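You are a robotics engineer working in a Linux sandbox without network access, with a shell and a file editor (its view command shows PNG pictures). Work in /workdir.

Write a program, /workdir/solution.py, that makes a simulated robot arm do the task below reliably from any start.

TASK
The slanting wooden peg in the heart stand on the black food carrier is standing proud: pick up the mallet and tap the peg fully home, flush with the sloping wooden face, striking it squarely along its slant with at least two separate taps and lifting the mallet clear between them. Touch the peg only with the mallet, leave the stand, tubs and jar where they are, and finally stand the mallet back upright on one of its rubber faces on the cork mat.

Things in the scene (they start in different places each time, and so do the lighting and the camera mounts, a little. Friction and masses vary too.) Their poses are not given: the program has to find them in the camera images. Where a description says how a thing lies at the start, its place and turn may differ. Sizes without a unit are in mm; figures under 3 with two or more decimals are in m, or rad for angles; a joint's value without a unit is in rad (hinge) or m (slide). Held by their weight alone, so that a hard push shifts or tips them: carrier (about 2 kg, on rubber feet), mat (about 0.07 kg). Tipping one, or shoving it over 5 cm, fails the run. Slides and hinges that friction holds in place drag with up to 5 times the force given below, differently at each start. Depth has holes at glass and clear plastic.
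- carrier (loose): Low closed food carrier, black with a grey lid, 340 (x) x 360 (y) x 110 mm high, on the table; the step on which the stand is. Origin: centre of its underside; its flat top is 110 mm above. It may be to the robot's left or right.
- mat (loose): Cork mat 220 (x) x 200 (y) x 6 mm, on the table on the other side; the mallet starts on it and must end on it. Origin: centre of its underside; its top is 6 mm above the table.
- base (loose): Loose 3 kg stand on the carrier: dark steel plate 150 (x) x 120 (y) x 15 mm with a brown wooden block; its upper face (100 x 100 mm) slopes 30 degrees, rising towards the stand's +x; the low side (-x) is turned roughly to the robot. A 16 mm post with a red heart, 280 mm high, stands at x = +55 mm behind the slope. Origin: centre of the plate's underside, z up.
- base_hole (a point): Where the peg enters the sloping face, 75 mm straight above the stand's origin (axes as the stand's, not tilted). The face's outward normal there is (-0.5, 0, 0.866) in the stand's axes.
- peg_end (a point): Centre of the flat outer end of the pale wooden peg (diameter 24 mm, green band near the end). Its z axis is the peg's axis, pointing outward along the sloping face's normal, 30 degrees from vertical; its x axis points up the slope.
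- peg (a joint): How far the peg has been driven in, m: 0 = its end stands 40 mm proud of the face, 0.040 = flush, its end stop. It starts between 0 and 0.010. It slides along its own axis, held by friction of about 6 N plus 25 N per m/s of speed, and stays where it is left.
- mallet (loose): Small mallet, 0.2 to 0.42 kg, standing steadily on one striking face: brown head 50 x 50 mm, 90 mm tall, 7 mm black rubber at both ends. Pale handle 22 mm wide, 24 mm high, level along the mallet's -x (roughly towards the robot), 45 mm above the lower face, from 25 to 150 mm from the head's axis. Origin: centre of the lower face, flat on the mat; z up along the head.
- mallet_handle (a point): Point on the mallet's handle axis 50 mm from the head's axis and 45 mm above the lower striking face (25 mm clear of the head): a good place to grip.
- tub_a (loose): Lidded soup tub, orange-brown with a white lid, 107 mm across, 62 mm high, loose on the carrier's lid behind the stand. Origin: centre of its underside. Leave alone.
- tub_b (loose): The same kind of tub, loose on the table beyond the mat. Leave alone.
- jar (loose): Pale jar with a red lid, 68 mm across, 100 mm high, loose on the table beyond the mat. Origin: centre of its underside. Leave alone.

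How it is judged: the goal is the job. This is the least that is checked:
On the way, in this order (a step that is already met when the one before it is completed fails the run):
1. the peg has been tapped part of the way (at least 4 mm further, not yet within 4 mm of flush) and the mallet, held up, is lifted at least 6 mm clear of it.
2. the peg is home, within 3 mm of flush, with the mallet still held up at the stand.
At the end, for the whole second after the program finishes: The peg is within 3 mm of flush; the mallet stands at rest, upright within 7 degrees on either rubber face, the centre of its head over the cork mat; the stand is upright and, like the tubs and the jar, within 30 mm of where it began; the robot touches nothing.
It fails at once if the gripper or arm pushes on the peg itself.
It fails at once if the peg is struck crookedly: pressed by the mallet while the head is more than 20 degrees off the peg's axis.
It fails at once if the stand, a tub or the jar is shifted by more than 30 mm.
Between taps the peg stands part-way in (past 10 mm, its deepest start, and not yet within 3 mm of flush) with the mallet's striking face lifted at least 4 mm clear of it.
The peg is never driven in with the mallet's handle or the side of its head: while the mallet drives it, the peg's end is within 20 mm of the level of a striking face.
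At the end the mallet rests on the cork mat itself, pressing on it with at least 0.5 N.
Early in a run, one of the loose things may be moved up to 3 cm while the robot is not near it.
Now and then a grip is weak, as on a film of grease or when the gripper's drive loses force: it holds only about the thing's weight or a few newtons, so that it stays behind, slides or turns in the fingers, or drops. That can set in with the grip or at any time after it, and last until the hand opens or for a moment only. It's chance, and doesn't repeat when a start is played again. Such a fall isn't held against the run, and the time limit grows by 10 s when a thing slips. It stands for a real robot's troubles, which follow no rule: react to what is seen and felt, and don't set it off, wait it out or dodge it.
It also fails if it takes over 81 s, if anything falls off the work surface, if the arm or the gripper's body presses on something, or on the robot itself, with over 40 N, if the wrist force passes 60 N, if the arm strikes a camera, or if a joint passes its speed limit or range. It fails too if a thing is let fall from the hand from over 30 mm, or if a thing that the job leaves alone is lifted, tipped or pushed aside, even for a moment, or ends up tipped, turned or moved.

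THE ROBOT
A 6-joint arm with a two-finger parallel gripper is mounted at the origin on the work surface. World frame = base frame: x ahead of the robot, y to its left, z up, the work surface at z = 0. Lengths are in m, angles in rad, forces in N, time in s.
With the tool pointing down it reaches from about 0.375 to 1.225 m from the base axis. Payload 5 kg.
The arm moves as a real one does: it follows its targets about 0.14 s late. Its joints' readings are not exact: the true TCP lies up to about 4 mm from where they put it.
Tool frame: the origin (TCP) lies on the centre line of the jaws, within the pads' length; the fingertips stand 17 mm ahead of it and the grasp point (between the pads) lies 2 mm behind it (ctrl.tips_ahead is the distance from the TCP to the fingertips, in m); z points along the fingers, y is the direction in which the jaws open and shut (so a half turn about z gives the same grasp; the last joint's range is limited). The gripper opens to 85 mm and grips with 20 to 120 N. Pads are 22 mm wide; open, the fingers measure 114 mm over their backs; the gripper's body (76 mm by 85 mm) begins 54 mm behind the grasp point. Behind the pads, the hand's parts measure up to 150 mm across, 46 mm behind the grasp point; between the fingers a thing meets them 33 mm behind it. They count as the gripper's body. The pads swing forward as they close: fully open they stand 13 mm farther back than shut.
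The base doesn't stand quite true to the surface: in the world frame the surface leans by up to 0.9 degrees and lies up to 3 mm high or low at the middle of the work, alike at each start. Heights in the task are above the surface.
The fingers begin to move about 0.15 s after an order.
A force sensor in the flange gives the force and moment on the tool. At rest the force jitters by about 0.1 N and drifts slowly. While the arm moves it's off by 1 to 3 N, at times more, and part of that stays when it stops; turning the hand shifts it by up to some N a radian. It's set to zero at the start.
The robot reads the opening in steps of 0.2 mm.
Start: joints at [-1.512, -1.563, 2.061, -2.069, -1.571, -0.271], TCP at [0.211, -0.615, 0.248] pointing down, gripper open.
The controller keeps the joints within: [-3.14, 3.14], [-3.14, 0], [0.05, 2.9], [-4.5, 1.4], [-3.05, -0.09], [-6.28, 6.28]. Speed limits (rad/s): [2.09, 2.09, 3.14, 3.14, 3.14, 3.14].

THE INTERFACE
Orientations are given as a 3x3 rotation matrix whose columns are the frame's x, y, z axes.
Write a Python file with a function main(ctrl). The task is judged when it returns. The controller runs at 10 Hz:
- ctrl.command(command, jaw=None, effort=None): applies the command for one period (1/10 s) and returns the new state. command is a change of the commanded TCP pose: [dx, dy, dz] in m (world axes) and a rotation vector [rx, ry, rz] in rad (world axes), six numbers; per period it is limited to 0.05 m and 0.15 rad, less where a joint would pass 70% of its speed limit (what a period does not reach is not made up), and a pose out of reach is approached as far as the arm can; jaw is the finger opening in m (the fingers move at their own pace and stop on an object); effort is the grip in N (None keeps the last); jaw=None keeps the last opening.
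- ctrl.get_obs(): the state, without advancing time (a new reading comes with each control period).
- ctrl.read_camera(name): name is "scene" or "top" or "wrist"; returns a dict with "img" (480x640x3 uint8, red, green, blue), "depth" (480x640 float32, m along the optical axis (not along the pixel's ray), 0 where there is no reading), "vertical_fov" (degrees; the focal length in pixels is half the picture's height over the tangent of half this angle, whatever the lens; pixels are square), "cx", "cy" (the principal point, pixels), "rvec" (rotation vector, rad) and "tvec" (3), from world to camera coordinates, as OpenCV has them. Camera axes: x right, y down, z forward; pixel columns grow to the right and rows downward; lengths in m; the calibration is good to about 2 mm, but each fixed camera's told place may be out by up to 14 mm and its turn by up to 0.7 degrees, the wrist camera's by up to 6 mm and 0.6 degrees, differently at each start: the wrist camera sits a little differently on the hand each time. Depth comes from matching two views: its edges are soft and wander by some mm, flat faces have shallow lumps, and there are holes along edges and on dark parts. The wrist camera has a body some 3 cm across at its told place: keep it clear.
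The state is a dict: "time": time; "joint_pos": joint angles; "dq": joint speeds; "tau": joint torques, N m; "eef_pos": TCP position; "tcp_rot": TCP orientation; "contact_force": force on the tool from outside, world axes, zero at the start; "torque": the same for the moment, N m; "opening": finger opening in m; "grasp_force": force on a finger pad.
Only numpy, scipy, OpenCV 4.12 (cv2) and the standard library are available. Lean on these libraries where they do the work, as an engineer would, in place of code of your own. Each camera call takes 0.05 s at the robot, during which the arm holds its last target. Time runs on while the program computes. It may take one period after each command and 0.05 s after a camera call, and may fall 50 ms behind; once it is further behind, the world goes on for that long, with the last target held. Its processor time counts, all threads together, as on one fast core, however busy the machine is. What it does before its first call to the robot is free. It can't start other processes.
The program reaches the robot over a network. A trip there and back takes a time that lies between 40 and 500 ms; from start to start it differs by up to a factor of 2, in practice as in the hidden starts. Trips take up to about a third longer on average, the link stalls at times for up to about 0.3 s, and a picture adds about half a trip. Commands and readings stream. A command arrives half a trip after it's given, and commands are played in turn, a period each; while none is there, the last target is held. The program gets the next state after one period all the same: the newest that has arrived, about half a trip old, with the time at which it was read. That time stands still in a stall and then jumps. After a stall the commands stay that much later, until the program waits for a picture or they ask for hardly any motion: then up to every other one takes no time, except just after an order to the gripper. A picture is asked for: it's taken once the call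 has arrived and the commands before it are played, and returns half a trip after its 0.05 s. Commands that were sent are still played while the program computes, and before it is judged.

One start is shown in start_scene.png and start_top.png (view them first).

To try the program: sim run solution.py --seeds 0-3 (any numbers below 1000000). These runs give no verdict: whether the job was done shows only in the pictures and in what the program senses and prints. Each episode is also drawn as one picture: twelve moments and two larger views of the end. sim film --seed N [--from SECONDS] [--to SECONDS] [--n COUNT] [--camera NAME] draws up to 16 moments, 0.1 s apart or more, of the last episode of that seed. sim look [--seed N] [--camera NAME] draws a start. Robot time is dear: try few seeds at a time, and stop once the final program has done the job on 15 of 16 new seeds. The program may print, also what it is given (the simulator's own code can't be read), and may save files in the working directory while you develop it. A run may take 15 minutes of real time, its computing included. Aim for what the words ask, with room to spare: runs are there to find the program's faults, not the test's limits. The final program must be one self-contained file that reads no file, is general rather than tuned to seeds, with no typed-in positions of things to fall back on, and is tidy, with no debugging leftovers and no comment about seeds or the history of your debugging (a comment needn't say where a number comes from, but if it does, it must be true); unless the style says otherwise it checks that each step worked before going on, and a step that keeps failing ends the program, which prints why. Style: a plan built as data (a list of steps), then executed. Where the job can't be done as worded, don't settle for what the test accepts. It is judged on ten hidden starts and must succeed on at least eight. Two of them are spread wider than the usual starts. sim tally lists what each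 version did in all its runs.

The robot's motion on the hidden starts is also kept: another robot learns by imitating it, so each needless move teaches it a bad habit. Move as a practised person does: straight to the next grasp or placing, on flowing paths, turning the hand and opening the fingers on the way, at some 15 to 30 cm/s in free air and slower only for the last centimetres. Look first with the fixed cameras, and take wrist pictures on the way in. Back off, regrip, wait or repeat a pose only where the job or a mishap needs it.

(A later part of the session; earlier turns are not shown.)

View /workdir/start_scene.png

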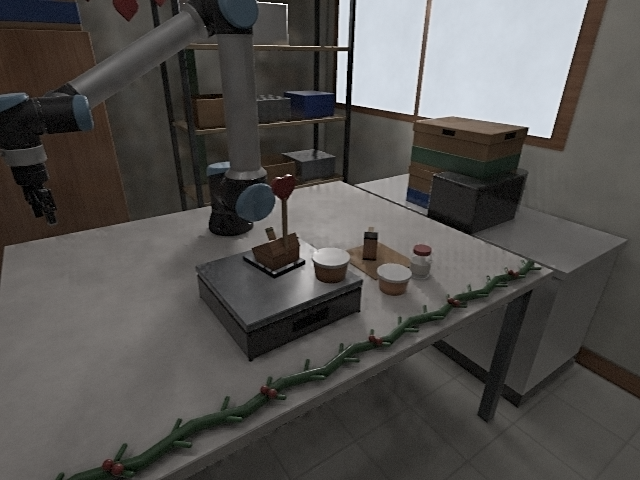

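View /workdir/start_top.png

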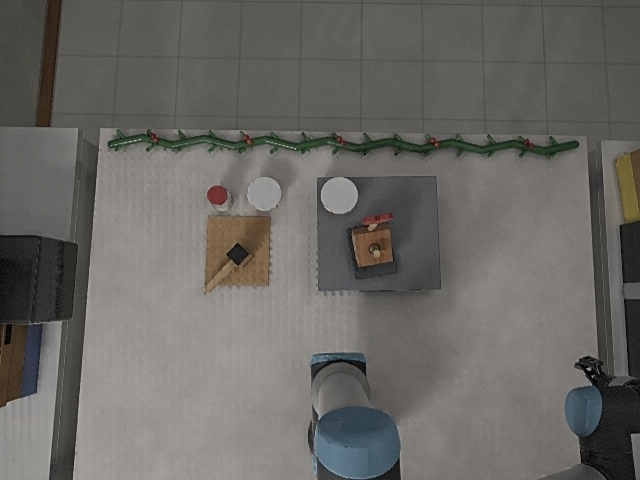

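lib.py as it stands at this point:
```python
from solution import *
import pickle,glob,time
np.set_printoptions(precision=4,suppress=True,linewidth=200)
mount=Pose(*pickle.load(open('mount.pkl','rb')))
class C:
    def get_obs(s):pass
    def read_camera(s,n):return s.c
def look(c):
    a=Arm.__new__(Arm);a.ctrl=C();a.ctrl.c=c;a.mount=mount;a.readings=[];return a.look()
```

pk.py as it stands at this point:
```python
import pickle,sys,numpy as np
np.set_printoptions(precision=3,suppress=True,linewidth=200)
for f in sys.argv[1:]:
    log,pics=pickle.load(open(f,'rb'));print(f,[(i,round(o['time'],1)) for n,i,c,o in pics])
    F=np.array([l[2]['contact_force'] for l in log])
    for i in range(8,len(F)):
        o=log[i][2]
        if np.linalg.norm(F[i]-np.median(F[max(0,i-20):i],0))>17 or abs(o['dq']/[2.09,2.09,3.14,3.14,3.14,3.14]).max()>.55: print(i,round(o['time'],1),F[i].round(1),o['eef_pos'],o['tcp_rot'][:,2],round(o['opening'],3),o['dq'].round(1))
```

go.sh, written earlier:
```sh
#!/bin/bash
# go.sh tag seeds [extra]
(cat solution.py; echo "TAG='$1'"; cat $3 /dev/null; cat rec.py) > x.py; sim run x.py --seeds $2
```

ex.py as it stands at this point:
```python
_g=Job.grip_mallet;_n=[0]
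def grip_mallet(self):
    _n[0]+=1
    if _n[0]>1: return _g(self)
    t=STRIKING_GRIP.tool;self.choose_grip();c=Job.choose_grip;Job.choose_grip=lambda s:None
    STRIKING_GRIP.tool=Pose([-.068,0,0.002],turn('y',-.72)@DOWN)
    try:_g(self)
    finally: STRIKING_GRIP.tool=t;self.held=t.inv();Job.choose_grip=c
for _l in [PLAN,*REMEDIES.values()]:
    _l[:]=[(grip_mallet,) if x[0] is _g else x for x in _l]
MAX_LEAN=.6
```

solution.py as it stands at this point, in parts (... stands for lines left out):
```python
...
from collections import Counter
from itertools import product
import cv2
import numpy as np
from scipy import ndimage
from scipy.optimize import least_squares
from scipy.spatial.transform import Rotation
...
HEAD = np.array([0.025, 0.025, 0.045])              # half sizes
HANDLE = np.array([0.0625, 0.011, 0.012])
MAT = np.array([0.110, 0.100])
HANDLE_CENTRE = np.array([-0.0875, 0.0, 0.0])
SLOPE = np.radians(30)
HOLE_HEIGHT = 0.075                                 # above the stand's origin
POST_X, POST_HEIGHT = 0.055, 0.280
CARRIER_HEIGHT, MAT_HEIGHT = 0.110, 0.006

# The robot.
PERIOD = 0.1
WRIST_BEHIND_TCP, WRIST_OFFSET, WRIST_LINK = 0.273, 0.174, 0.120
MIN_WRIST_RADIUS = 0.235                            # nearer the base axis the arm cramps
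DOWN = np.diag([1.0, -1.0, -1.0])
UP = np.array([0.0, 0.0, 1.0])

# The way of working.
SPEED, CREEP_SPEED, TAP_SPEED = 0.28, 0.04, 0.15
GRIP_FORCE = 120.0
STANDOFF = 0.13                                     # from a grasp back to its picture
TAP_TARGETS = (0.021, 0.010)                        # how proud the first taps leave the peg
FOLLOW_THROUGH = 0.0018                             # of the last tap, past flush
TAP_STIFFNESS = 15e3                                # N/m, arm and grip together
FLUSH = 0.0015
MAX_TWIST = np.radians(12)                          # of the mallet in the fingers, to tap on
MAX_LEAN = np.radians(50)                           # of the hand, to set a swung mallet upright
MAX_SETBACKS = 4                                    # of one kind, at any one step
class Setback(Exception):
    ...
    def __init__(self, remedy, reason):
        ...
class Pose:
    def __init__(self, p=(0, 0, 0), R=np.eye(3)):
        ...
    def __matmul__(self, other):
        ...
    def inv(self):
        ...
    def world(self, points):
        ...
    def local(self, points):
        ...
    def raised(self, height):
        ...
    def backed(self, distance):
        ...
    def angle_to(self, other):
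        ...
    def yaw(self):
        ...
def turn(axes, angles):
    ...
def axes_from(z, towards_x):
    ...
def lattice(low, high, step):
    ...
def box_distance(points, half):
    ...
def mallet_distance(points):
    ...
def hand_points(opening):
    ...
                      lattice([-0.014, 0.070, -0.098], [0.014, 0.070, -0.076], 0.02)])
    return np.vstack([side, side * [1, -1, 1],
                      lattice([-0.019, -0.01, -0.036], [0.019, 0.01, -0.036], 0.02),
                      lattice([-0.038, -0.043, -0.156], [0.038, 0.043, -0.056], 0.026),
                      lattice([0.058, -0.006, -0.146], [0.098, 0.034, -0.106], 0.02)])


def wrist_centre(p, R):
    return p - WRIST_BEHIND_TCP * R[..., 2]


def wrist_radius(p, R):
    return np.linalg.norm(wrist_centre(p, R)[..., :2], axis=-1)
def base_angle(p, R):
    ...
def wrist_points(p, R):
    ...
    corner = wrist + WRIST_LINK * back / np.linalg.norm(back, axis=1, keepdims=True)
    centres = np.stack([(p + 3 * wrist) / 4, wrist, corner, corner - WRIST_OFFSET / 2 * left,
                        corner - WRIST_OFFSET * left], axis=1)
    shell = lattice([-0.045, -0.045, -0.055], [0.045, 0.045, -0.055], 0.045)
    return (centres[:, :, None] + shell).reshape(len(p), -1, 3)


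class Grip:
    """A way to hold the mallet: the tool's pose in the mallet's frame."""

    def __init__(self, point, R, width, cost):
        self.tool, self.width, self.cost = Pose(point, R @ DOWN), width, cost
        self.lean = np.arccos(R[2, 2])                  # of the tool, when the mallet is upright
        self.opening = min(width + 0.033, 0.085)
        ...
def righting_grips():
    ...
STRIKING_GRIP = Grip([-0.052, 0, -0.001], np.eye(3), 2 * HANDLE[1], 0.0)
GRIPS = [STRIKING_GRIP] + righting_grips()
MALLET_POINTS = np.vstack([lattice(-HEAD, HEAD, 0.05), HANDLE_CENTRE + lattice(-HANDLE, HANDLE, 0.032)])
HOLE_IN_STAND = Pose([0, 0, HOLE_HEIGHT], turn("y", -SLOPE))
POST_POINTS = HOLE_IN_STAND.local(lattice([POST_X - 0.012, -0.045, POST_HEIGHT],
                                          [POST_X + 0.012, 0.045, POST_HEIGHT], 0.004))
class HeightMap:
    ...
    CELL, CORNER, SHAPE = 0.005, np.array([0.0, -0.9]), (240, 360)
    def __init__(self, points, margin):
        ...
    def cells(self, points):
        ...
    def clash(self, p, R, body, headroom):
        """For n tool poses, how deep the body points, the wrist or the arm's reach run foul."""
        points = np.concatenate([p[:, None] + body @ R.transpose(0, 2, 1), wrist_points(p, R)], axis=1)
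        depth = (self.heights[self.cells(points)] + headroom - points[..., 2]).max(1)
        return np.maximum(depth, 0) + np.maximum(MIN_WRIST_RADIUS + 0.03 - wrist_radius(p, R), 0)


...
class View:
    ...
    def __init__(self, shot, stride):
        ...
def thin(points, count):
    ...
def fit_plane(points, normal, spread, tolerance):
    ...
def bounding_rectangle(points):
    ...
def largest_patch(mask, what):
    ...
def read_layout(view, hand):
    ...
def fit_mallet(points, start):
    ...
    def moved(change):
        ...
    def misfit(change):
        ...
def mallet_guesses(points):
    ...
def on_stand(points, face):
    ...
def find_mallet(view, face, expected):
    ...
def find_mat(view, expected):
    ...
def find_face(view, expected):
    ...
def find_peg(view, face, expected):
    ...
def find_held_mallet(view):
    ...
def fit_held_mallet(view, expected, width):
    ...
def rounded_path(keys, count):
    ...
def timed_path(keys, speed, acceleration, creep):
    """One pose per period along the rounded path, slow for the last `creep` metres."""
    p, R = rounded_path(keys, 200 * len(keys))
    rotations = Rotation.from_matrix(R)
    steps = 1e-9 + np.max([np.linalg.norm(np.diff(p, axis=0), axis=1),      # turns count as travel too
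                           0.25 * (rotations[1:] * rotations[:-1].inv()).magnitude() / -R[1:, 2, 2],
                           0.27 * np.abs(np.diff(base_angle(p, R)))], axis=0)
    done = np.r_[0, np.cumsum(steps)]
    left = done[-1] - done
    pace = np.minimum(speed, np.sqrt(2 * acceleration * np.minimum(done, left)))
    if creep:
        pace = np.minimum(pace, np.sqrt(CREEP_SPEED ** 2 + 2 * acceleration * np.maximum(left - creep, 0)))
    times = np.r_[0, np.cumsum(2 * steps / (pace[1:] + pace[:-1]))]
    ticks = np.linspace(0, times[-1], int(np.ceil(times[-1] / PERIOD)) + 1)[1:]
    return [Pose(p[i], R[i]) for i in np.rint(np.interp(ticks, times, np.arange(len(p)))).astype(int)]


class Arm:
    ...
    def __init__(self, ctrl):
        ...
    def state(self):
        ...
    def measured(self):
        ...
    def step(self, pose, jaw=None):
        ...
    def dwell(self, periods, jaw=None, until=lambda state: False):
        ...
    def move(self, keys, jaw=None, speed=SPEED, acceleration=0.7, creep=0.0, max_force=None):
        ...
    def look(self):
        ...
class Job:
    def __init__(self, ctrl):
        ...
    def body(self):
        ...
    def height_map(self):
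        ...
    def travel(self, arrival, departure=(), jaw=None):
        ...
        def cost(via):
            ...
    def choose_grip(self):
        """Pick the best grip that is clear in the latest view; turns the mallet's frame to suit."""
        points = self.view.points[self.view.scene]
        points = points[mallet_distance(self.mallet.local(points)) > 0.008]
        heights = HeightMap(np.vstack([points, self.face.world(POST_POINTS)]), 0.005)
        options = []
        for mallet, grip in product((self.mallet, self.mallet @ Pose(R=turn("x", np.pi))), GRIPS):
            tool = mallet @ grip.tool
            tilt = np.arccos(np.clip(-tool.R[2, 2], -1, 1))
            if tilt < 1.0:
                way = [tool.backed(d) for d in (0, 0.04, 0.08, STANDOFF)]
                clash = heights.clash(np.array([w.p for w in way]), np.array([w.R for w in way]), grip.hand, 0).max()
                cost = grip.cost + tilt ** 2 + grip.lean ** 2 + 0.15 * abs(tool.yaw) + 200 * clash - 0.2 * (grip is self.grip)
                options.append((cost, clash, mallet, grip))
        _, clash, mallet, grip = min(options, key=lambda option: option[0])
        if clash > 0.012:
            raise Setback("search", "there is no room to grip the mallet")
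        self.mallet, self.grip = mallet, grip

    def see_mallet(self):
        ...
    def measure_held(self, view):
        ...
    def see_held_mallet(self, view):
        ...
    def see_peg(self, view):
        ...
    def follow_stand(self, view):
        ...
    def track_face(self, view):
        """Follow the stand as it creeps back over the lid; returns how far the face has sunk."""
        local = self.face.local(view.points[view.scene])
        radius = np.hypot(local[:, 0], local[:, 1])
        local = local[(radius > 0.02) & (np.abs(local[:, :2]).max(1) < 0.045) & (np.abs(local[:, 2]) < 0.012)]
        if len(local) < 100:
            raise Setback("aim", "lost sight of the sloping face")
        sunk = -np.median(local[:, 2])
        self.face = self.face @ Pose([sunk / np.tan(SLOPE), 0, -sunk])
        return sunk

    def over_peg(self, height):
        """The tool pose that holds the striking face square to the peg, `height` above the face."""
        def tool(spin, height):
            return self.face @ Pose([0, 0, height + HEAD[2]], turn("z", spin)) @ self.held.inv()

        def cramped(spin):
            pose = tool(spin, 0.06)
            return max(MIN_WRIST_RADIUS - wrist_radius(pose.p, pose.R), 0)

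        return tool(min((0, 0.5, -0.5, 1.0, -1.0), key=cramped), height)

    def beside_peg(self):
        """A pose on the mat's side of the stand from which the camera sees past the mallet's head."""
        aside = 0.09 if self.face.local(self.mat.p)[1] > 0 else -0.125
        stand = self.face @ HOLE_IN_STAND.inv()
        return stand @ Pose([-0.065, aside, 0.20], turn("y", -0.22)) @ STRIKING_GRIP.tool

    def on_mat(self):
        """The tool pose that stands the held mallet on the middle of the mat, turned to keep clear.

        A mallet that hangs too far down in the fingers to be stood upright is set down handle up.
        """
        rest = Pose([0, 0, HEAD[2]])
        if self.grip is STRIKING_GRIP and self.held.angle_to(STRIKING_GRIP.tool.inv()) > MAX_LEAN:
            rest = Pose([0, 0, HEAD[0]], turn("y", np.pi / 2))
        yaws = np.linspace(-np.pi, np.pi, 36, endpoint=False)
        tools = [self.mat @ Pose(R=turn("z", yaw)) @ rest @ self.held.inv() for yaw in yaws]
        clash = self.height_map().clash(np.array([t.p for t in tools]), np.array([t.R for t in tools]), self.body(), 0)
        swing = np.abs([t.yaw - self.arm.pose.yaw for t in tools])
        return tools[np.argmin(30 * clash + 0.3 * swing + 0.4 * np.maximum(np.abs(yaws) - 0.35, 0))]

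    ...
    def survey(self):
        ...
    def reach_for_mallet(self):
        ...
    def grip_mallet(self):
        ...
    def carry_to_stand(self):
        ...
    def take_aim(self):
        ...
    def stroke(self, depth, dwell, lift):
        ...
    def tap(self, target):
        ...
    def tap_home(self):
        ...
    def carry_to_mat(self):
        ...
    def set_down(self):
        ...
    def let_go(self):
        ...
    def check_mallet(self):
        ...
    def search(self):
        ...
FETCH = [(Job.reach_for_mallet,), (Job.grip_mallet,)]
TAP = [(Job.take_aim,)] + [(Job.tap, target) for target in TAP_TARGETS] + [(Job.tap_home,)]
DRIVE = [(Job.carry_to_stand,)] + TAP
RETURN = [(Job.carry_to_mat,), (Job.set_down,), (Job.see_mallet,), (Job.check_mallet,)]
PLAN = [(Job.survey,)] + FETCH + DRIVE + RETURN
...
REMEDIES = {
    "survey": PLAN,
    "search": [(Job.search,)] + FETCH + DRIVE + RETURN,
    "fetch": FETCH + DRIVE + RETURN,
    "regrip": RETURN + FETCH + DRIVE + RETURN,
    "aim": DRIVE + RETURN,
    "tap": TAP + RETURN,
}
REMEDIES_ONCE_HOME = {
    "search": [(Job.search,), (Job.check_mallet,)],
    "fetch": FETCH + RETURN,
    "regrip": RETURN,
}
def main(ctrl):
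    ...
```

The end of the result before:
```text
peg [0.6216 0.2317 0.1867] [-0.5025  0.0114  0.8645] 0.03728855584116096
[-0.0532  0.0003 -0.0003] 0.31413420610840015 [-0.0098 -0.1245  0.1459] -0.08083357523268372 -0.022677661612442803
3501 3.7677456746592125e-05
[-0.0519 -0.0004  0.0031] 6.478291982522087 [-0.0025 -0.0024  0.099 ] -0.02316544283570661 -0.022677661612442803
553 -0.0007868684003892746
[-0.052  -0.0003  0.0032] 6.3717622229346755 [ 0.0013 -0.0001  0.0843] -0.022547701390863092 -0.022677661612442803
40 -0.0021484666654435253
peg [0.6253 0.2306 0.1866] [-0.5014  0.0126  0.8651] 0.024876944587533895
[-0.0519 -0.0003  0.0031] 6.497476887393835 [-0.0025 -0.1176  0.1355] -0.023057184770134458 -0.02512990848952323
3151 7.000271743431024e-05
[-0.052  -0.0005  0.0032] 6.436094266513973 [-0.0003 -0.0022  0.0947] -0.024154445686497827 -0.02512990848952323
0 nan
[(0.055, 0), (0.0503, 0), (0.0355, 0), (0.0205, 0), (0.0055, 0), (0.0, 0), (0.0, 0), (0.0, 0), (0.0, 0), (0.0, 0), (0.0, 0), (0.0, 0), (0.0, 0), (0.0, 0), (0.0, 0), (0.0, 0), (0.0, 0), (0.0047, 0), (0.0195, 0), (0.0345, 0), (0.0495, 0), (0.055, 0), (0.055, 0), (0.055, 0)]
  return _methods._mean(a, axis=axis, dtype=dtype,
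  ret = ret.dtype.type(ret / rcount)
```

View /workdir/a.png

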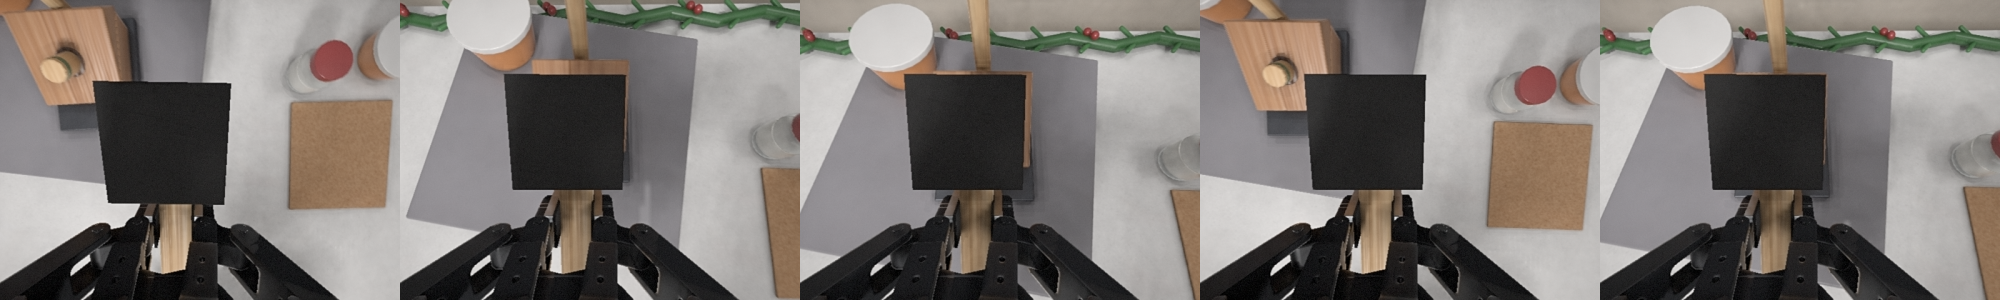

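```bash
cd /workdir; python3 - <<'E'
s=open('solution.py').read()
def rep(a,b):
    global s
    assert s.count(a)==1,a
    s=s.replace(a,b)
def between(a,b,new):
    global s
    i=s.index(a);j=s.index(b,i);s=s[:i]+new+s[j:]
between("def wrist_centre(","class Grip:",'''class Posture:
    """The arm's shape for n tool poses."""

    def __init__(self, p, R):
        self.p, self.R = p, R
        self.wrist = p - WRIST_BEHIND_TCP * R[..., 2]
        self.radius = np.linalg.norm(self.wrist[:, :2], axis=1)
        self.pan = np.arctan2(self.wrist[:, 1], self.wrist[:, 0]) - np.arcsin(np.minimum(WRIST_OFFSET / self.radius, 1))
        self.left = np.column_stack([-np.sin(self.pan), np.cos(self.pan), np.zeros(len(p))])
        self.ahead = np.cross(self.left, UP)
        back = np.cross(self.left, R[..., 2])
        self.back = back / np.linalg.norm(back, axis=1, keepdims=True)
        self.corner = self.wrist + WRIST_LINK * self.back               # where the wrist joins the forearm
        self.out, self.rise = (self.corner * self.ahead).sum(1), self.corner[:, 2] - SHOULDER_HEIGHT
        self.span = np.hypot(self.out, self.rise)

    def joint_angles(self):
        """n x 6, up to each joint's sign and zero."""
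        elbow = np.arccos(np.clip((self.span ** 2 - UPPER_ARM ** 2 - FOREARM ** 2) / (2 * UPPER_ARM * FOREARM), -1, 1))
        shoulder = np.arctan2(self.rise, self.out) + np.arctan2(FOREARM * np.sin(elbow), UPPER_ARM + FOREARM * np.cos(elbow))
        pitch = np.arctan2(self.back[:, 2], (self.back * self.ahead).sum(1))
        back, left = (np.einsum("nij,ni->jn", self.R, axis) for axis in (self.back, self.left))
        angles = self.pan, shoulder, elbow, pitch - shoulder + elbow, np.arccos(left[2]), np.arctan2(back[1], back[0])
        return np.unwrap(np.column_stack(angles), axis=0)

    def cramp(self):
        """How much too near its own base the wrist is."""
        return np.maximum(MIN_WRIST_RADIUS - self.radius, 0) + np.maximum(MIN_SPAN - self.span, 0)

    def wrist_points(self):
        """Points around the undersides of the wrist's housings: n x m x 3."""
        centres = np.stack([(self.p + 3 * self.wrist) / 4, self.wrist]
                           + [self.corner - k * WRIST_OFFSET * self.left for k in (0, 0.5, 1)], axis=1)
        shell = lattice([-0.045, -0.045, -0.055], [0.045, 0.045, -0.055], 0.045)
        return (centres[:, :, None] + shell).reshape(len(self.p), -1, 3)


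def stack(poses):
    return np.array([pose.p for pose in poses]), np.array([pose.R for pose in poses])


''')
between("WRIST_BEHIND_TCP, ","DOWN =",'''SHOULDER_HEIGHT, UPPER_ARM, FOREARM = 0.181, 0.613, 0.572
WRIST_BEHIND_TCP, WRIST_OFFSET, WRIST_LINK = 0.273, 0.174, 0.120
MIN_WRIST_RADIUS, MIN_SPAN = 0.24, 0.20             # from the base axis and from the shoulder
JOINT_SPEEDS = 0.52 * np.array([2.09, 2.09, 3.14, 3.14, 3.14, 3.14])
''')
between("        points = np.concatenate([p[:, None]","# ------",'''        posture = Posture(p, R)
        points = np.concatenate([p[:, None] + body @ R.transpose(0, 2, 1), posture.wrist_points()], axis=1)
        depth = (self.heights[self.cells(points)] + headroom - points[..., 2]).max(1)
        return np.maximum(depth, 0) + posture.cramp()


''')
between("    steps = 1e-9 + np.max","    done =",'''    joint_time = (np.abs(np.diff(Posture(p, R).joint_angles(), axis=0)) / JOINT_SPEEDS).max(1)
    steps = 1e-9 + np.max([np.linalg.norm(np.diff(p, axis=0), axis=1),      # turns count as travel too
                           0.25 * (rotations[1:] * rotations[:-1].inv()).magnitude(),
                           SPEED * joint_time], axis=0)
''')
rep("heights.clash(np.array([w.p for w in way]), np.array([w.R for w in way]), grip.hand, 0)","heights.clash(*stack(way), grip.hand, 0)")
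rep("clash(np.array([t.p for t in tools]), np.array([t.R for t in tools]), self.body(), 0)","clash(*stack(tools), self.body(), 0)")
between("        def cramped(spin)","    def beside_peg",'''        spins = (0, 0.5, -0.5, 1.0, -1.0)       # about the peg: only to spare a cramped arm
        cramp = Posture(*stack([tool(spin, 0.06) for spin in spins])).cramp()
        return tool(spins[cramp.argmin()], height)

''')
rep('''returns how far the face has sunk."""''','''returns how far the face has sunk.

        When the mallet's head hides the face, the look at the peg after the last tap must do.
        """''')
rep('''        if len(local) < 100:
            raise Setback("aim", "lost sight of the sloping face")
''','''        if len(local) < 150:
            return 0.0
''')
open('solution.py','w').write(s)
E
cat > t9.py <<'E'
from lib import *
log,pics=pickle.load(open('data/rj2_30376.pkl','rb'))
P=np.array([l[2]['eef_pos'] for l in log]);R=np.array([l[2]['tcp_rot'] for l in log]);Q=np.array([l[2]['joint_pos'] for l in log])
J=Posture(P,R).joint_angles();print(abs(abs(np.diff(J,axis=0))-abs(np.diff(Q,axis=0))).max(0))
for f in sorted(glob.glob('data/r[cdehijk]*')):
    log,pics=pickle.load(open(f,'rb'));P=np.array([l[2]['eef_pos'] for l in log]);R=np.array([l[2]['tcp_rot'] for l in log]);Q=np.array([l[2]['joint_pos'] for l in log]);p=Posture(P,R)
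    print(f,p.radius.min().round(3),p.span.min().round(3),Q.min(0).round(1),Q.max(0).round(2))
E
python3 t9.py; ./go.sh l1 25 tw.py; (cat tw.py; echo "MAX_LEAN=.6") > ex.py; ./go.sh l2 26 ex.py; python3 pk.py data/rl*
```

```text
[0.     0.0003 0.0001 0.0003 0.     0.    ]
data/rc_21410.pkl 0.444 0.401 [-1.5 -2.   2.1 -2.8 -1.9 -0.6] [ 0.43 -1.47  2.45 -2.07 -1.55  0.69]
data/rc_42552.pkl 0.318 0.27 [-1.5 -2.2  2.1 -2.8 -1.7 -0.5] [ 0.1  -1.56  2.69 -1.96 -1.57  0.54]
data/rc_50712.pkl 0.337 0.292 [-1.5 -2.2  2.1 -2.6 -1.6 -1.1] [ 0.2  -1.32  2.65 -1.92 -1.02  0.23]
data/rc_56549.pkl 0.384 0.385 [-1.5 -2.1  2.1 -2.8 -1.9 -0.9] [ 0.12 -1.35  2.48 -2.07 -1.53  0.68]
data/rd1_10568.pkl 0.281 0.241 [-1.5 -2.4  2.1 -3.2 -2.6 -1.2] [-0.06 -1.18  2.74 -1.56 -1.23  1.59]
data/rd2_65020.pkl 0.357 0.32 [-1.5 -2.2  2.  -2.9 -1.9 -1.9] [ 0.28 -1.27  2.6  -1.57 -0.57  0.81]
data/rd3_25017.pkl 0.344 0.232 [-1.5 -2.   2.  -4.  -2.3 -1.3] [ 0.1  -1.04  2.75 -1.65 -1.25  0.66]
data/re1_62717.pkl 0.379 0.29 [-1.5 -2.1  2.1 -2.8 -1.9 -1.8] [ 0.43 -1.56  2.65 -2.07 -1.51  0.73]
data/re2_46102.pkl 0.333 0.297 [-1.5 -2.2  2.  -2.8 -2.3 -0.9] [ 0.18 -1.34  2.64 -1.63 -0.85  1.57]
data/re3_64418.pkl 0.354 0.349 [-1.5 -2.2  2.1 -2.6 -1.6 -1. ] [ 0.35 -1.44  2.55 -1.93 -1.11  0.87]
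data/re4_32158.pkl 0.365 0.281 [-1.5 -2.1  2.  -2.8 -2.1 -1.7] [ 0.25 -1.41  2.67 -1.65 -0.77  0.54]
data/rh2_61876.pkl 0.373 0.355 [-1.5 -2.2  1.9 -2.7 -1.6 -0.9] [ 0.24 -1.33  2.54 -1.7  -1.16  0.54]
data/rh3_65499.pkl 0.377 0.385 [-1.5 -2.1  1.6 -2.8 -1.9 -0.8] [ 0.22 -1.07  2.48 -1.41 -1.54  0.61]
data/rh4_55029.pkl 0.325 0.29 [-1.5 -2.2  1.9 -2.6 -1.6 -0.8] [ 0.33 -1.39  2.65 -1.61 -1.17  1.2 ]
data/ri1_57803.pkl 0.382 0.371 [-1.5 -2.1  2.1 -2.5 -2.1 -1.1] [ 0.55 -1.47  2.51 -2.05 -1.54  1.16]
data/ri2_43758.pkl 0.318 0.292 [-1.5 -2.3  1.8 -2.6 -2.4 -1.2] [ 0.8  -1.13  2.65 -1.55 -1.06  2.21]
data/ri3_14068.pkl 0.326 0.333 [-1.5 -2.3  1.9 -2.9 -1.6 -0.6] [ 0.23 -1.53  2.57 -1.69 -1.28  0.47]
data/ri4_51777.pkl 0.365 0.311 [-1.5 -2.1  1.9 -2.9 -1.6 -0.6] [-0.19 -1.39  2.61 -1.69 -1.43 -0.18]
data/rj1_64142.pkl 0.306 0.316 [-1.5 -2.3  2.  -2.8 -2.3 -0.6] [ 0.7  -1.37  2.61 -1.57 -1.11  1.98]
data/rj2_30376.pkl 0.323 0.22 [-1.5 -2.1  1.9 -3.7 -1.8 -3.3] [-0.07 -1.27  2.77 -1.69 -0.99  0.44]
data/rj3_65721.pkl 0.325 0.222 [-1.5 -2.2  1.8 -3.6 -1.8 -1.3] [ 0.36 -1.19  2.77 -1.27 -1.05  0.53]
data/rk1_52023.pkl 0.234 0.15 [-1.5 -2.4  2.1 -3.5 -1.8 -0.7] [ 0.48 -1.48  2.9  -2.06 -1.13  0.42]
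data/rk2_51459.pkl 0.251 0.152 [-1.5 -2.1  2.1 -3.7 -1.7 -0.3] [ 0.17 -1.37  2.89 -2.06 -1.35  0.16]
seed 25: ran (26.9 s, 0.15 s of it while the program computed)
  peaks (forces smoothed over 0.04 s; joint_speed as a share of its limit): {'wrist_N': 18.41, 'joint_speed': 0.5}
  printed:
    9.2 s, grip_mallet: the fingers did not close firmly on the mallet
    tapped with 13 N to about 22 mm proud
    tapped with 14 N to about 11 mm proud
    tapped with 22 N; the peg is seen 0.5 mm proud
    the mallet leans 0.7 degrees, 1 mm from the mat's middle
    Done after 25.5 s: the peg is home and the mallet stands on the mat.
    data/rl1_52023.pkl
seed 25 drawn, picture: /workdir/pics/film_36_25.png
1 run
seed 26: ran (35.23 s, 0.38 s of it while the program computed)
  peaks (forces smoothed over 0.04 s; joint_speed as a share of its limit): {'wrist_N': 15.48, 'joint_speed': 0.48}
  printed:
    8.1 s, carry_to_stand: the mallet has turned 41 degrees and slid 21 mm in the fingers
    12.4 s, check_mallet: the mallet leans 89.8 degrees, 21 mm from the mat's middle
    14.1 s, carry_to_stand: the mallet must be stood up before it can be gripped to strike
    the mallet leans 0.2 degrees, 2 mm from the mat's middle
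    tapped with 13 N to about 22 mm proud
    tapped with 12 N to about 11 mm proud
    tapped with 19 N; the peg is seen 0.5 mm proud
    the mallet leans 0.3 degrees, 2 mm from the mat's middle
    Done after 33.9 s: the peg is home and the mallet stands on the mat.
    data/rl2_51459.pkl
seed 26 drawn, picture: /workdir/pics/film_37_26.png
1 run
data/rl1_52023.pkl [(0, 0.2), (0, 0.5), (22, 3.1), (95, 10.8), (134, 14.9), (144, 16.2), (153, 17.4), (163, 18.7), (179, 20.6), (200, 23.0), (222, 25.5)]
170 19.5 [-11.3  -1.1  16.1] [0.436 0.331 0.199] [ 0.505 -0.003 -0.863] 0.02 [-0.  0. -0. -0. -0. -0.]
data/rl2_51459.pkl [(0, 0.2), (0, 0.4), (23, 3.0), (71, 8.1), (88, 10.0), (110, 12.4), (147, 16.4), (169, 18.8), (180, 20.2), (217, 24.2), (226, 25.3), (235, 26.4), (245, 27.6), (261, 29.4), (279, 31.5), (301, 33.9)]
251 28.3 [-8.5  0.9 12.8] [0.558 0.234 0.198] [ 0.505 -0.013 -0.863] 0.02 [-0.  0. -0. -0. -0. -0.]
```

```bash
cd /workdir; ./go.sh m1 26 tw.py; python3 pk.py data/rm1*; sed -n '1,60p' solution.py; sed -n '/^# -* Moving/,$p' solution.py
```

```text
seed 26: ran (29.19 s, 0.37 s of it while the program computed)
  peaks (forces smoothed over 0.04 s; joint_speed as a share of its limit): {'wrist_N': 16.42, 'joint_speed': 0.52}
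  printed:
    8.2 s, carry_to_stand: the mallet has turned 41 degrees and slid 22 mm in the fingers
    the mallet leans 0.4 degrees, 3 mm from the mat's middle
    tapped with 13 N to about 22 mm proud
    tapped with 13 N to about 11 mm proud
    tapped with 21 N; the peg is seen 0.4 mm proud
    the mallet leans 0.3 degrees, 1 mm from the mat's middle
    Done after 27.8 s: the peg is home and the mallet stands on the mat.
    data/rm1_51459.pkl
seed 26 drawn, picture: /workdir/pics/film_38_26.png
1 run
data/rm1_51459.pkl [(0, 0.2), (0, 0.4), (23, 3.1), (71, 8.2), (89, 10.2), (112, 12.7), (124, 14.2), (161, 18.1), (170, 19.3), (179, 20.4), (189, 21.6), (205, 23.4), (223, 25.4), (245, 27.8)]
195 22.3 [-8.1  1.4 14.8] [0.56  0.234 0.199] [ 0.506 -0.01  -0.863] 0.02 [-0.  0. -0. -0. -0. -0.]
"""Tap the slanting peg home with the mallet, then stand the mallet back on the cork mat.

The top camera gives the layout; the wrist camera refines each thing on the way in and
measures how the mallet sits in the fingers. The job is a list of steps (see "The plan"):
a step that does not work raises a Setback, which names the steps that remedy it.

Frames (m, rad):
  mallet  centre of the head, z along the head, the handle along -x
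  face    where the peg enters the sloping face, z out along the peg, x up the slope
"""
from collections import Counter
from itertools import product

import cv2
import numpy as np
from scipy import ndimage
from scipy.optimize import least_squares
from scipy.spatial.transform import Rotation

# The things.
HEAD = np.array([0.025, 0.025, 0.045])              # half sizes
HANDLE = np.array([0.0625, 0.011, 0.012])
MAT = np.array([0.110, 0.100])
HANDLE_CENTRE = np.array([-0.0875, 0.0, 0.0])
SLOPE = np.radians(30)
HOLE_HEIGHT = 0.075                                 # above the stand's origin
POST_X, POST_HEIGHT = 0.055, 0.280
CARRIER_HEIGHT, MAT_HEIGHT = 0.110, 0.006

# The robot.
PERIOD = 0.1
SHOULDER_HEIGHT, UPPER_ARM, FOREARM = 0.181, 0.613, 0.572
WRIST_BEHIND_TCP, WRIST_OFFSET, WRIST_LINK = 0.273, 0.174, 0.120
MIN_WRIST_RADIUS, MIN_SPAN = 0.24, 0.20             # from the base axis and from the shoulder
JOINT_SPEEDS = 0.52 * np.array([2.09, 2.09, 3.14, 3.14, 3.14, 3.14])
DOWN = np.diag([1.0, -1.0, -1.0])
UP = np.array([0.0, 0.0, 1.0])

# The way of working.
SPEED, CREEP_SPEED, TAP_SPEED = 0.28, 0.04, 0.15
GRIP_FORCE = 120.0
STANDOFF = 0.13                                     # from a grasp back to its picture
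TAP_TARGETS = (0.021, 0.010)                        # how proud the first taps leave the peg
FOLLOW_THROUGH = 0.0018                             # of the last tap, past flush
TAP_STIFFNESS = 15e3                                # N/m, arm and grip together
FLUSH = 0.0015
MAX_TWIST = np.radians(12)                          # of the mallet in the fingers, to tap on
MAX_LEAN = np.radians(50)                           # of the hand, to set a swung mallet upright
MAX_SETBACKS = 4                                    # of one kind, at any one step


class Setback(Exception):
    """A step did not work; `remedy` is the key in REMEDIES of what to do about it."""

    def __init__(self, remedy, reason):
        super().__init__(reason)
        self.remedy = remedy


# ---------------------------------------------------------------- Geometry
# ---------------------------------------------------------------- Moving

def rounded_path(keys, count):
    """Positions and orientations along tool poses, with the corners between them rounded."""
    angles = Rotation.from_matrix([key.R @ DOWN for key in keys]).as_euler("ZYX")
    corners = np.column_stack([[key.p for key in keys], angles, np.arange(len(keys))])
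    t = np.linspace(0, 1, 30)[:, None]
    knots = [corners[:1]]
    for i in range(1, len(keys) - 1):
        before, corner, after = corners[i - 1:i + 2]
        start = corner + (before - corner) * (0.5 if i > 1 else 0.7)
        end = corner + (after - corner) * (0.5 if i < len(keys) - 2 else 0.7)
        knots.append((1 - t) ** 2 * start + 2 * t * (1 - t) * corner + t ** 2 * end)
    knots = np.vstack(knots + [corners[-1:]])
    along = np.linspace(0, len(keys) - 1, count)
    path = np.column_stack([np.interp(along, knots[:, 6], knots[:, i]) for i in range(6)])
    return path[:, :3], turn("ZYX", path[:, 3:]) @ DOWN


def timed_path(keys, speed, acceleration, creep):
    """One pose per period along the rounded path, slow for the last `creep` metres."""
    p, R = rounded_path(keys, 200 * len(keys))
    rotations = Rotation.from_matrix(R)
    joint_time = (np.abs(np.diff(Posture(p, R).joint_angles(), axis=0)) / JOINT_SPEEDS).max(1)
    steps = 1e-9 + np.max([np.linalg.norm(np.diff(p, axis=0), axis=1),      # turns count as travel too
                           0.25 * (rotations[1:] * rotations[:-1].inv()).magnitude(),
                           SPEED * joint_time], axis=0)
    done = np.r_[0, np.cumsum(steps)]
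    left = done[-1] - done
    pace = np.minimum(speed, np.sqrt(2 * acceleration * np.minimum(done, left)))
    if creep:
        pace = np.minimum(pace, np.sqrt(CREEP_SPEED ** 2 + 2 * acceleration * np.maximum(left - creep, 0)))
    times = np.r_[0, np.cumsum(2 * steps / (pace[1:] + pace[:-1]))]
    ticks = np.linspace(0, times[-1], int(np.ceil(times[-1] / PERIOD)) + 1)[1:]
    return [Pose(p[i], R[i]) for i in np.rint(np.interp(ticks, times, np.arange(len(p)))).astype(int)]


class Arm:
    """Streams poses to the robot and watches the fingers while they hold something."""

    def __init__(self, ctrl):
        self.ctrl = ctrl
        self.readings = [ctrl.get_obs()]
        self.pose = self.measured()
        self.mount = self.pose.inv() @ View(ctrl.read_camera("wrist"), 8).camera
        self.holding = self.paused = False

    @property
    def state(self):
        return self.readings[-1]

    def measured(self):
        return Pose(self.state["eef_pos"], self.state["tcp_rot"])

    def step(self, pose, jaw=None):
        spin = Rotation.from_matrix(pose.R @ self.pose.R.T).as_rotvec()
        self.readings.append(self.ctrl.command(np.r_[pose.p - self.pose.p, spin], jaw, GRIP_FORCE))
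        before, self.pose = self.pose, pose
        if self.paused and np.abs(self.state["dq"]).max() < 0.05:
            # What the controller's limits cut from a command is lost; at rest that shows.
            actual = self.measured()
            if np.linalg.norm(actual.p - before.p) > 0.003 or actual.angle_to(before) > 0.015:
                self.pose = actual @ before.inv() @ pose
        self.paused = False
        if self.holding and self.state["opening"] < 0.008:
            self.holding = False
            raise Setback("search", "the mallet slipped out of the fingers")

    def dwell(self, periods, jaw=None, until=lambda state: False):
        for _ in range(periods):
            self.step(self.pose, jaw)
            if until(self.state):
                return True
        return False

    def move(self, keys, jaw=None, speed=SPEED, acceleration=0.7, creep=0.0, max_force=None):
        """Follow the key poses; False if a rise in force over `max_force` ended the move early."""
        first = len(self.readings) - 1
        for pose in timed_path([self.pose, *keys], speed, acceleration, creep):
            self.step(pose, jaw)
            earlier = self.readings[max(first, len(self.readings) - 6)]
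            if max_force and np.linalg.norm(self.state["contact_force"] - earlier["contact_force"]) > max_force:
                self.move([self.measured()], acceleration=3.0)
                return False
        return True

    def look(self):
        """A wrist view, with the tool's pose when it was taken and the hand masked out of `scene`."""
        view = View(self.ctrl.read_camera("wrist"), 2)
        view.tool = view.camera @ self.mount.inv()
        local = view.tool.local(view.points)
        hand = (local[..., 2] < 0.028) & (np.abs(local[..., 0]) < 0.11) & (np.abs(local[..., 1]) < 0.09)
        view.scene = view.valid & ~hand
        self.readings.append(self.ctrl.get_obs())
        self.paused = True
        return view


# ---------------------------------------------------------------- The steps

class Job:
    def __init__(self, ctrl):
        self.arm = Arm(ctrl)
        self.mat = self.mallet = self.face = None       # poses in the world
        self.obstacles = None                           # points, from the top camera
        self.view = None                                # the latest view of the loose mallet
        self.grip = STRIKING_GRIP
        self.held = None                                # the mallet's pose in the tool frame
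        self.held_seen = False                          # just before setting it down
        self.proud = None                               # of the peg, once it has been seen
        self.peg_home = False
        self.tap_force = self.face_shift = 0.0          # at the latest tap
        self.twists = 0                                 # taps that shifted the present grip

    # Shared by the steps.

    def body(self):
        """Points of the hand and of what it holds, in the tool frame."""
        if not self.arm.holding:
            return self.grip.hand
        return np.vstack([self.grip.hand, self.held.world(MALLET_POINTS)])

    def height_map(self):
        return HeightMap(np.vstack([self.obstacles, self.face.world(POST_POINTS)]), 0.05)

    def travel(self, arrival, departure=(), jaw=None):
        """Go through the arrival poses by the shortest arc that clears everything."""
        start = [self.arm.pose, *departure]
        heights, body = self.height_map(), self.body()
        ends = start[-1], arrival[0]
        line = ends[1].p - ends[0].p
        nearest = np.clip((self.face.p - ends[0].p) @ line / (line @ line + 1e-9), 0.3, 0.7)
        p, R = (samples[round(10 * nearest)] for samples in rounded_path(ends, 11))
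        options = [[]] + [[Pose(p + [out, 0, up], R)]
                          for out, up in product((0, -0.08, 0.06), (0.04, 0.09, 0.16, 0.26))]

        def cost(via):
            p, R = rounded_path(start + via + arrival, 30)
            steps = np.linalg.norm(np.diff(p, axis=0), axis=1)
            return steps @ (1 + 100 * heights.clash(p[1:], R[1:], body, 0.04))

        self.arm.move([*departure, *min(options, key=cost), *arrival], jaw)

    def choose_grip(self):
        """Pick the best grip that is clear in the latest view; turns the mallet's frame to suit."""
        points = self.view.points[self.view.scene]
        points = points[mallet_distance(self.mallet.local(points)) > 0.008]
        heights = HeightMap(np.vstack([points, self.face.world(POST_POINTS)]), 0.005)
        options = []
        for mallet, grip in product((self.mallet, self.mallet @ Pose(R=turn("x", np.pi))), GRIPS):
            tool = mallet @ grip.tool
            tilt = np.arccos(np.clip(-tool.R[2, 2], -1, 1))
            if tilt < 1.0:
                way = [tool.backed(d) for d in (0, 0.04, 0.08, STANDOFF)]
                clash = heights.clash(*stack(way), grip.hand, 0).max()
                cost = grip.cost + tilt ** 2 + grip.lean ** 2 + 0.15 * abs(tool.yaw) + 200 * clash - 0.2 * (grip is self.grip)
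                options.append((cost, clash, mallet, grip))
        _, clash, mallet, grip = min(options, key=lambda option: option[0])
        if clash > 0.012:
            raise Setback("search", "there is no room to grip the mallet")
        self.mallet, self.grip = mallet, grip

    def see_mallet(self):
        self.view = self.arm.look()
        found = find_mallet(self.view, self.face, self.mallet)
        if found is None:
            raise Setback("search", "the mallet is not where it was expected")
        self.mallet, self.mat = found, find_mat(self.view, self.mat)

    def measure_held(self, view):
        """The mallet's pose in the tool frame, even if it has swung down in the fingers; or None."""
        held = find_held_mallet(view) if self.grip is STRIKING_GRIP else None
        for swing in (0, -0.5, -1.0, -1.45, 0.5):
            held = held or fit_held_mallet(view, Pose(R=turn("y", swing)) @ self.held, self.grip.width)
        return held

    def see_held_mallet(self, view):
        """Check that the grip is fit to tap with; returns how far the head has moved in it."""
        before, held = self.held, self.measure_held(view)
        if held is None:
            raise Setback("regrip", "cannot see the mallet's head in the hand")
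        self.held = held
        twist = held.angle_to(STRIKING_GRIP.tool.inv())
        astray = np.linalg.norm(held.inv().p - STRIKING_GRIP.tool.p)
        if twist > MAX_TWIST or astray > 0.018:
            raise Setback("regrip", f"the mallet has turned {np.degrees(twist):.0f} degrees "
                                    f"and slid {1000 * astray:.0f} mm in the fingers")
        if self.arm.state["grasp_force"] < GRIP_FORCE / 3:
            raise Setback("regrip", "the grip has gone weak")
        return np.linalg.norm(held.p - before.p)

    def see_peg(self, view):
        face = find_face(view, self.face)
        if face is None:
            raise Setback("aim", "cannot see the sloping face")
        peg = find_peg(view, face, None if self.proud is None else self.face.p)
        if peg is None:
            if self.proud is None:
                self.face = face
            raise Setback("aim", "cannot see the peg")
        self.face, self.proud = peg

    def follow_stand(self, view):
        """Update the stand's place from a view that happens to show the peg."""
        face = find_face(view, self.face)
        peg = face and find_peg(view, face, None)
        if peg:
            self.face = peg[0]

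    def track_face(self, view):
        """Follow the stand as it creeps back over the lid; returns how far the face has sunk.

        When the mallet's head hides the face, the look at the peg after the last tap must do.
        """
        local = self.face.local(view.points[view.scene])
        radius = np.hypot(local[:, 0], local[:, 1])
        local = local[(radius > 0.02) & (np.abs(local[:, :2]).max(1) < 0.045) & (np.abs(local[:, 2]) < 0.012)]
        if len(local) < 150:
            return 0.0
        sunk = -np.median(local[:, 2])
        self.face = self.face @ Pose([sunk / np.tan(SLOPE), 0, -sunk])
        return sunk

    def over_peg(self, height):
        """The tool pose that holds the striking face square to the peg, `height` above the face."""
        def tool(spin, height):
            return self.face @ Pose([0, 0, height + HEAD[2]], turn("z", spin)) @ self.held.inv()

        spins = (0, 0.5, -0.5, 1.0, -1.0)       # about the peg: only to spare a cramped arm
        cramp = Posture(*stack([tool(spin, 0.06) for spin in spins])).cramp()
        return tool(spins[cramp.argmin()], height)

    def beside_peg(self):
        """A pose on the mat's side of the stand from which the camera sees past the mallet's head."""
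        aside = 0.09 if self.face.local(self.mat.p)[1] > 0 else -0.125
        stand = self.face @ HOLE_IN_STAND.inv()
        return stand @ Pose([-0.065, aside, 0.20], turn("y", -0.22)) @ STRIKING_GRIP.tool

    def on_mat(self):
        """The tool pose that stands the held mallet on the middle of the mat, turned to keep clear.

        A mallet that hangs too far down in the fingers to be stood upright is set down handle up.
        """
        rest = Pose([0, 0, HEAD[2]])
        if self.grip is STRIKING_GRIP and self.held.angle_to(STRIKING_GRIP.tool.inv()) > MAX_LEAN:
            rest = Pose([0, 0, HEAD[0]], turn("y", np.pi / 2))
        yaws = np.linspace(-np.pi, np.pi, 36, endpoint=False)
        tools = [self.mat @ Pose(R=turn("z", yaw)) @ rest @ self.held.inv() for yaw in yaws]
        clash = self.height_map().clash(*stack(tools), self.body(), 0)
        swing = np.abs([t.yaw - self.arm.pose.yaw for t in tools])
        return tools[np.argmin(30 * clash + 0.3 * swing + 0.4 * np.maximum(np.abs(yaws) - 0.35, 0))]

    # The steps themselves.

    def survey(self):
        view = View(self.arm.ctrl.read_camera("top"), 1)
        self.mat, self.mallet, self.face, self.obstacles = read_layout(view, self.arm.pose.p)

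    def reach_for_mallet(self):
        """Go to where the mallet is seen from just behind its grasp, unless looking from there already."""
        arm = self.arm
        if self.view is not None:
            self.choose_grip()
        standoff = (self.mallet @ self.grip.tool).backed(STANDOFF)
        if arm.paused and np.linalg.norm(arm.pose.p - standoff.p) < 0.05 and arm.pose.angle_to(standoff) < 0.3:
            return
        self.travel([standoff], jaw=self.grip.opening)
        self.see_mallet()

    def grip_mallet(self):
        arm = self.arm
        self.choose_grip()
        tool = self.mallet @ self.grip.tool
        way = [tool.backed(0.07), tool]
        if arm.pose.angle_to(tool) > 0.5:
            way.insert(0, tool.backed(STANDOFF + 0.04))
        if not arm.move(way, self.grip.opening, creep=0.008, max_force=15):
            arm.move([tool.backed(STANDOFF)])
            raise Setback("fetch", "the hand met something on its way to the mallet")
        firm = arm.dwell(16, jaw=0.0, until=lambda state: state["grasp_force"] > GRIP_FORCE / 2)
        if not firm or abs(arm.state["opening"] - self.grip.width) > 0.007:
            self.let_go()
            raise Setback("fetch", "the fingers did not close firmly on the mallet")
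        arm.holding, self.held, self.twists = True, self.grip.tool.inv(), 0

    def carry_to_stand(self):
        if self.grip is not STRIKING_GRIP:
            raise Setback("regrip", "the mallet must be stood up before it can be gripped to strike")
        low = self.arm.pose.p[2] < self.face.p[2] + 0.05
        self.travel([self.beside_peg()], [self.arm.pose.raised(0.08)] if low else [])
        view = self.arm.look()
        self.see_held_mallet(view)
        self.see_peg(view)

    def take_aim(self):
        self.arm.move([self.over_peg(self.proud + 0.04), self.over_peg(self.proud + 0.02)])
        view = self.arm.look()
        self.see_held_mallet(view)
        self.track_face(view)

    def stroke(self, depth, dwell, lift):
        """Strike along the peg's axis until the rubber is `depth` above the face, lift and look."""
        arm, axis = self.arm, self.face.R[:, 2]
        give = min(self.tap_force / TAP_STIFFNESS + self.face_shift, 0.005)
        bottom, first = self.over_peg(depth - give), len(arm.readings)
        arm.move([bottom], speed=TAP_SPEED, acceleration=1.0)
        arm.dwell(dwell)
        arm.move(lift, acceleration=0.9)
        push = [state["contact_force"] @ axis for state in arm.readings[first:]]
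        felt = any((state["eef_pos"] - bottom.p) @ axis < 0.004 for state in arm.readings[first:])
        if felt:        # a stall of the link can swallow the readings of the blow
            self.tap_force = max(push) - push[0]
        return arm.look(), felt

    def tap(self, target):
        """Tap the peg part of the way in, to stand `target` proud, and lift the mallet clear."""
        if self.proud < target + 0.005:
            return
        view, felt = self.stroke(target, 1, [self.over_peg(self.proud + 0.01)])
        if self.see_held_mallet(view) > 0.003:
            self.twists += 1
            raise Setback("regrip" if self.twists > 1 else "aim", "the mallet gave way in the fingers")
        self.face_shift = np.clip(self.track_face(view), 0, 0.003)
        if felt and self.tap_force < 3:
            raise Setback("aim", "the tap met no resistance")
        self.proud = target + self.face_shift
        print(f"tapped with {self.tap_force:.0f} N to about {1000 * self.proud:.0f} mm proud")

    def tap_home(self):
        """The last tap, onto the face itself, with a look at the peg on the way out."""
        view, _ = self.stroke(-FOLLOW_THROUGH, 2, [self.over_peg(self.proud + 0.05), self.beside_peg()])
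        self.see_peg(view)
        print(f"tapped with {self.tap_force:.0f} N; the peg is seen {1000 * self.proud:.1f} mm proud")
        self.peg_home = self.proud < FLUSH
        if not self.peg_home:
            self.twists += self.see_held_mallet(view) > 0.003
            raise Setback("regrip" if self.twists > 1 else "tap", "the peg is not yet home")
        self.held = self.measure_held(view) or self.held

    def carry_to_mat(self):
        hover = self.on_mat().raised(0.07)
        loose = self.grip is not STRIKING_GRIP or self.arm.pose.p[2] < self.face.p[2] + 0.05
        self.travel([hover.raised(0.05), hover], [self.arm.pose.raised(0.08)] if loose else [])
        view = self.arm.look()
        self.mat = find_mat(view, self.mat)
        seen = self.measure_held(view)
        self.held, self.held_seen = seen or self.held, seen is not None
        if self.on_mat().angle_to(hover) > 0.3:
            raise Setback("regrip", "the mallet has turned in the fingers on the way to the mat")

    def set_down(self):
        arm = self.arm
        square = self.held_seen and self.held.angle_to(STRIKING_GRIP.tool.inv()) < MAX_TWIST
        tool = self.on_mat().raised(-0.0005 if square else 0.002)
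        way = [tool.raised(0.04), tool] if arm.pose.angle_to(tool) > 0.05 else [tool]
        arm.move(way, speed=SPEED if self.held_seen else CREEP_SPEED / 2, creep=0.012, max_force=12)
        self.mallet = arm.pose @ self.held
        self.let_go()

    def let_go(self):
        arm = self.arm
        arm.holding = False
        arm.dwell(12, self.grip.opening, until=lambda state: state["opening"] > self.grip.width + 0.008)
        arm.move([arm.pose.backed(STANDOFF)])

    def check_mallet(self):
        """The mallet, as last seen, must stand upright well within the mat."""
        tilt = np.degrees(np.arccos(min(abs(self.mallet.R[2, 2]), 1)))
        offset = self.mat.local(self.mallet.p) - HEAD[2] * UP
        report = f"the mallet leans {tilt:.1f} degrees, {1000 * np.linalg.norm(offset):.0f} mm from the mat's middle"
        if tilt > 3 or np.any(np.abs(offset[:2]) > MAT - 0.035) or abs(offset[2]) > 0.012:
            raise Setback("fetch", report)
        print(report)

    def search(self):
        """Find the lost mallet: where it was picked up if that is close by, else from above the heart."""
        arm = self.arm
        lost_at = self.mallet if self.held is None else arm.measured() @ self.held
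        between = (self.mat.p + self.face.p) / 2
        spots = lost_at.p + [0.04, 0, 0], between + [0.22, 0, 0], self.mat.p, self.face.p - [0.15, 0, 0]
        lookouts = [Pose([max(x, 0.4), y, CARRIER_HEIGHT + POST_HEIGHT + 0.05], DOWN) for x, y, _ in spots]
        if self.held is not None and np.linalg.norm(lost_at.p - self.mallet.p) < 0.08:
            lookouts.insert(0, (self.mallet @ self.grip.tool).backed(STANDOFF))
        else:
            self.mallet = lost_at
        self.held = None
        for lookout in lookouts:
            climb = lookout.p[2] - arm.pose.p[2] > 0.15
            self.travel([lookout], [arm.pose.backed(0.05)] if climb else [], self.grip.opening)
            self.view = arm.look()
            self.follow_stand(self.view)
            found = find_mallet(self.view, self.face, self.mallet)
            if found is not None:
                self.mallet, self.mat = found, find_mat(self.view, self.mat)
                return
        raise Setback("search", "cannot find the mallet")


# ---------------------------------------------------------------- The plan

FETCH = [(Job.reach_for_mallet,), (Job.grip_mallet,)]
TAP = [(Job.take_aim,)] + [(Job.tap, target) for target in TAP_TARGETS] + [(Job.tap_home,)]
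DRIVE = [(Job.carry_to_stand,)] + TAP
RETURN = [(Job.carry_to_mat,), (Job.set_down,), (Job.see_mallet,), (Job.check_mallet,)]
PLAN = [(Job.survey,)] + FETCH + DRIVE + RETURN

# What is left to do after each kind of setback, before and after the peg is home.
REMEDIES = {
    "survey": PLAN,
    "search": [(Job.search,)] + FETCH + DRIVE + RETURN,
    "fetch": FETCH + DRIVE + RETURN,
    "regrip": RETURN + FETCH + DRIVE + RETURN,
    "aim": DRIVE + RETURN,
    "tap": TAP + RETURN,
}
REMEDIES_ONCE_HOME = {
    "search": [(Job.search,), (Job.check_mallet,)],
    "fetch": FETCH + RETURN,
    "regrip": RETURN,
}


def main(ctrl):
    job, steps, setbacks = Job(ctrl), list(PLAN), Counter()
    while steps:
        action, *arguments = steps.pop(0)
        try:
            action(job, *arguments)
        except Setback as setback:
            name, time = action.__name__, job.arm.state["time"]
            print(f"{time:.1f} s, {name}: {setback}")
            setbacks[name, setback.remedy] += 1
            if setbacks[name, setback.remedy] >= MAX_SETBACKS:
                print(f"Stopped: {name} keeps failing.")
                return
            steps = list((REMEDIES_ONCE_HOME if job.peg_home else REMEDIES)[setback.remedy])
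    print(f"Done after {job.arm.state['time']:.1f} s: the peg is home and the mallet stands on the mat.")
```

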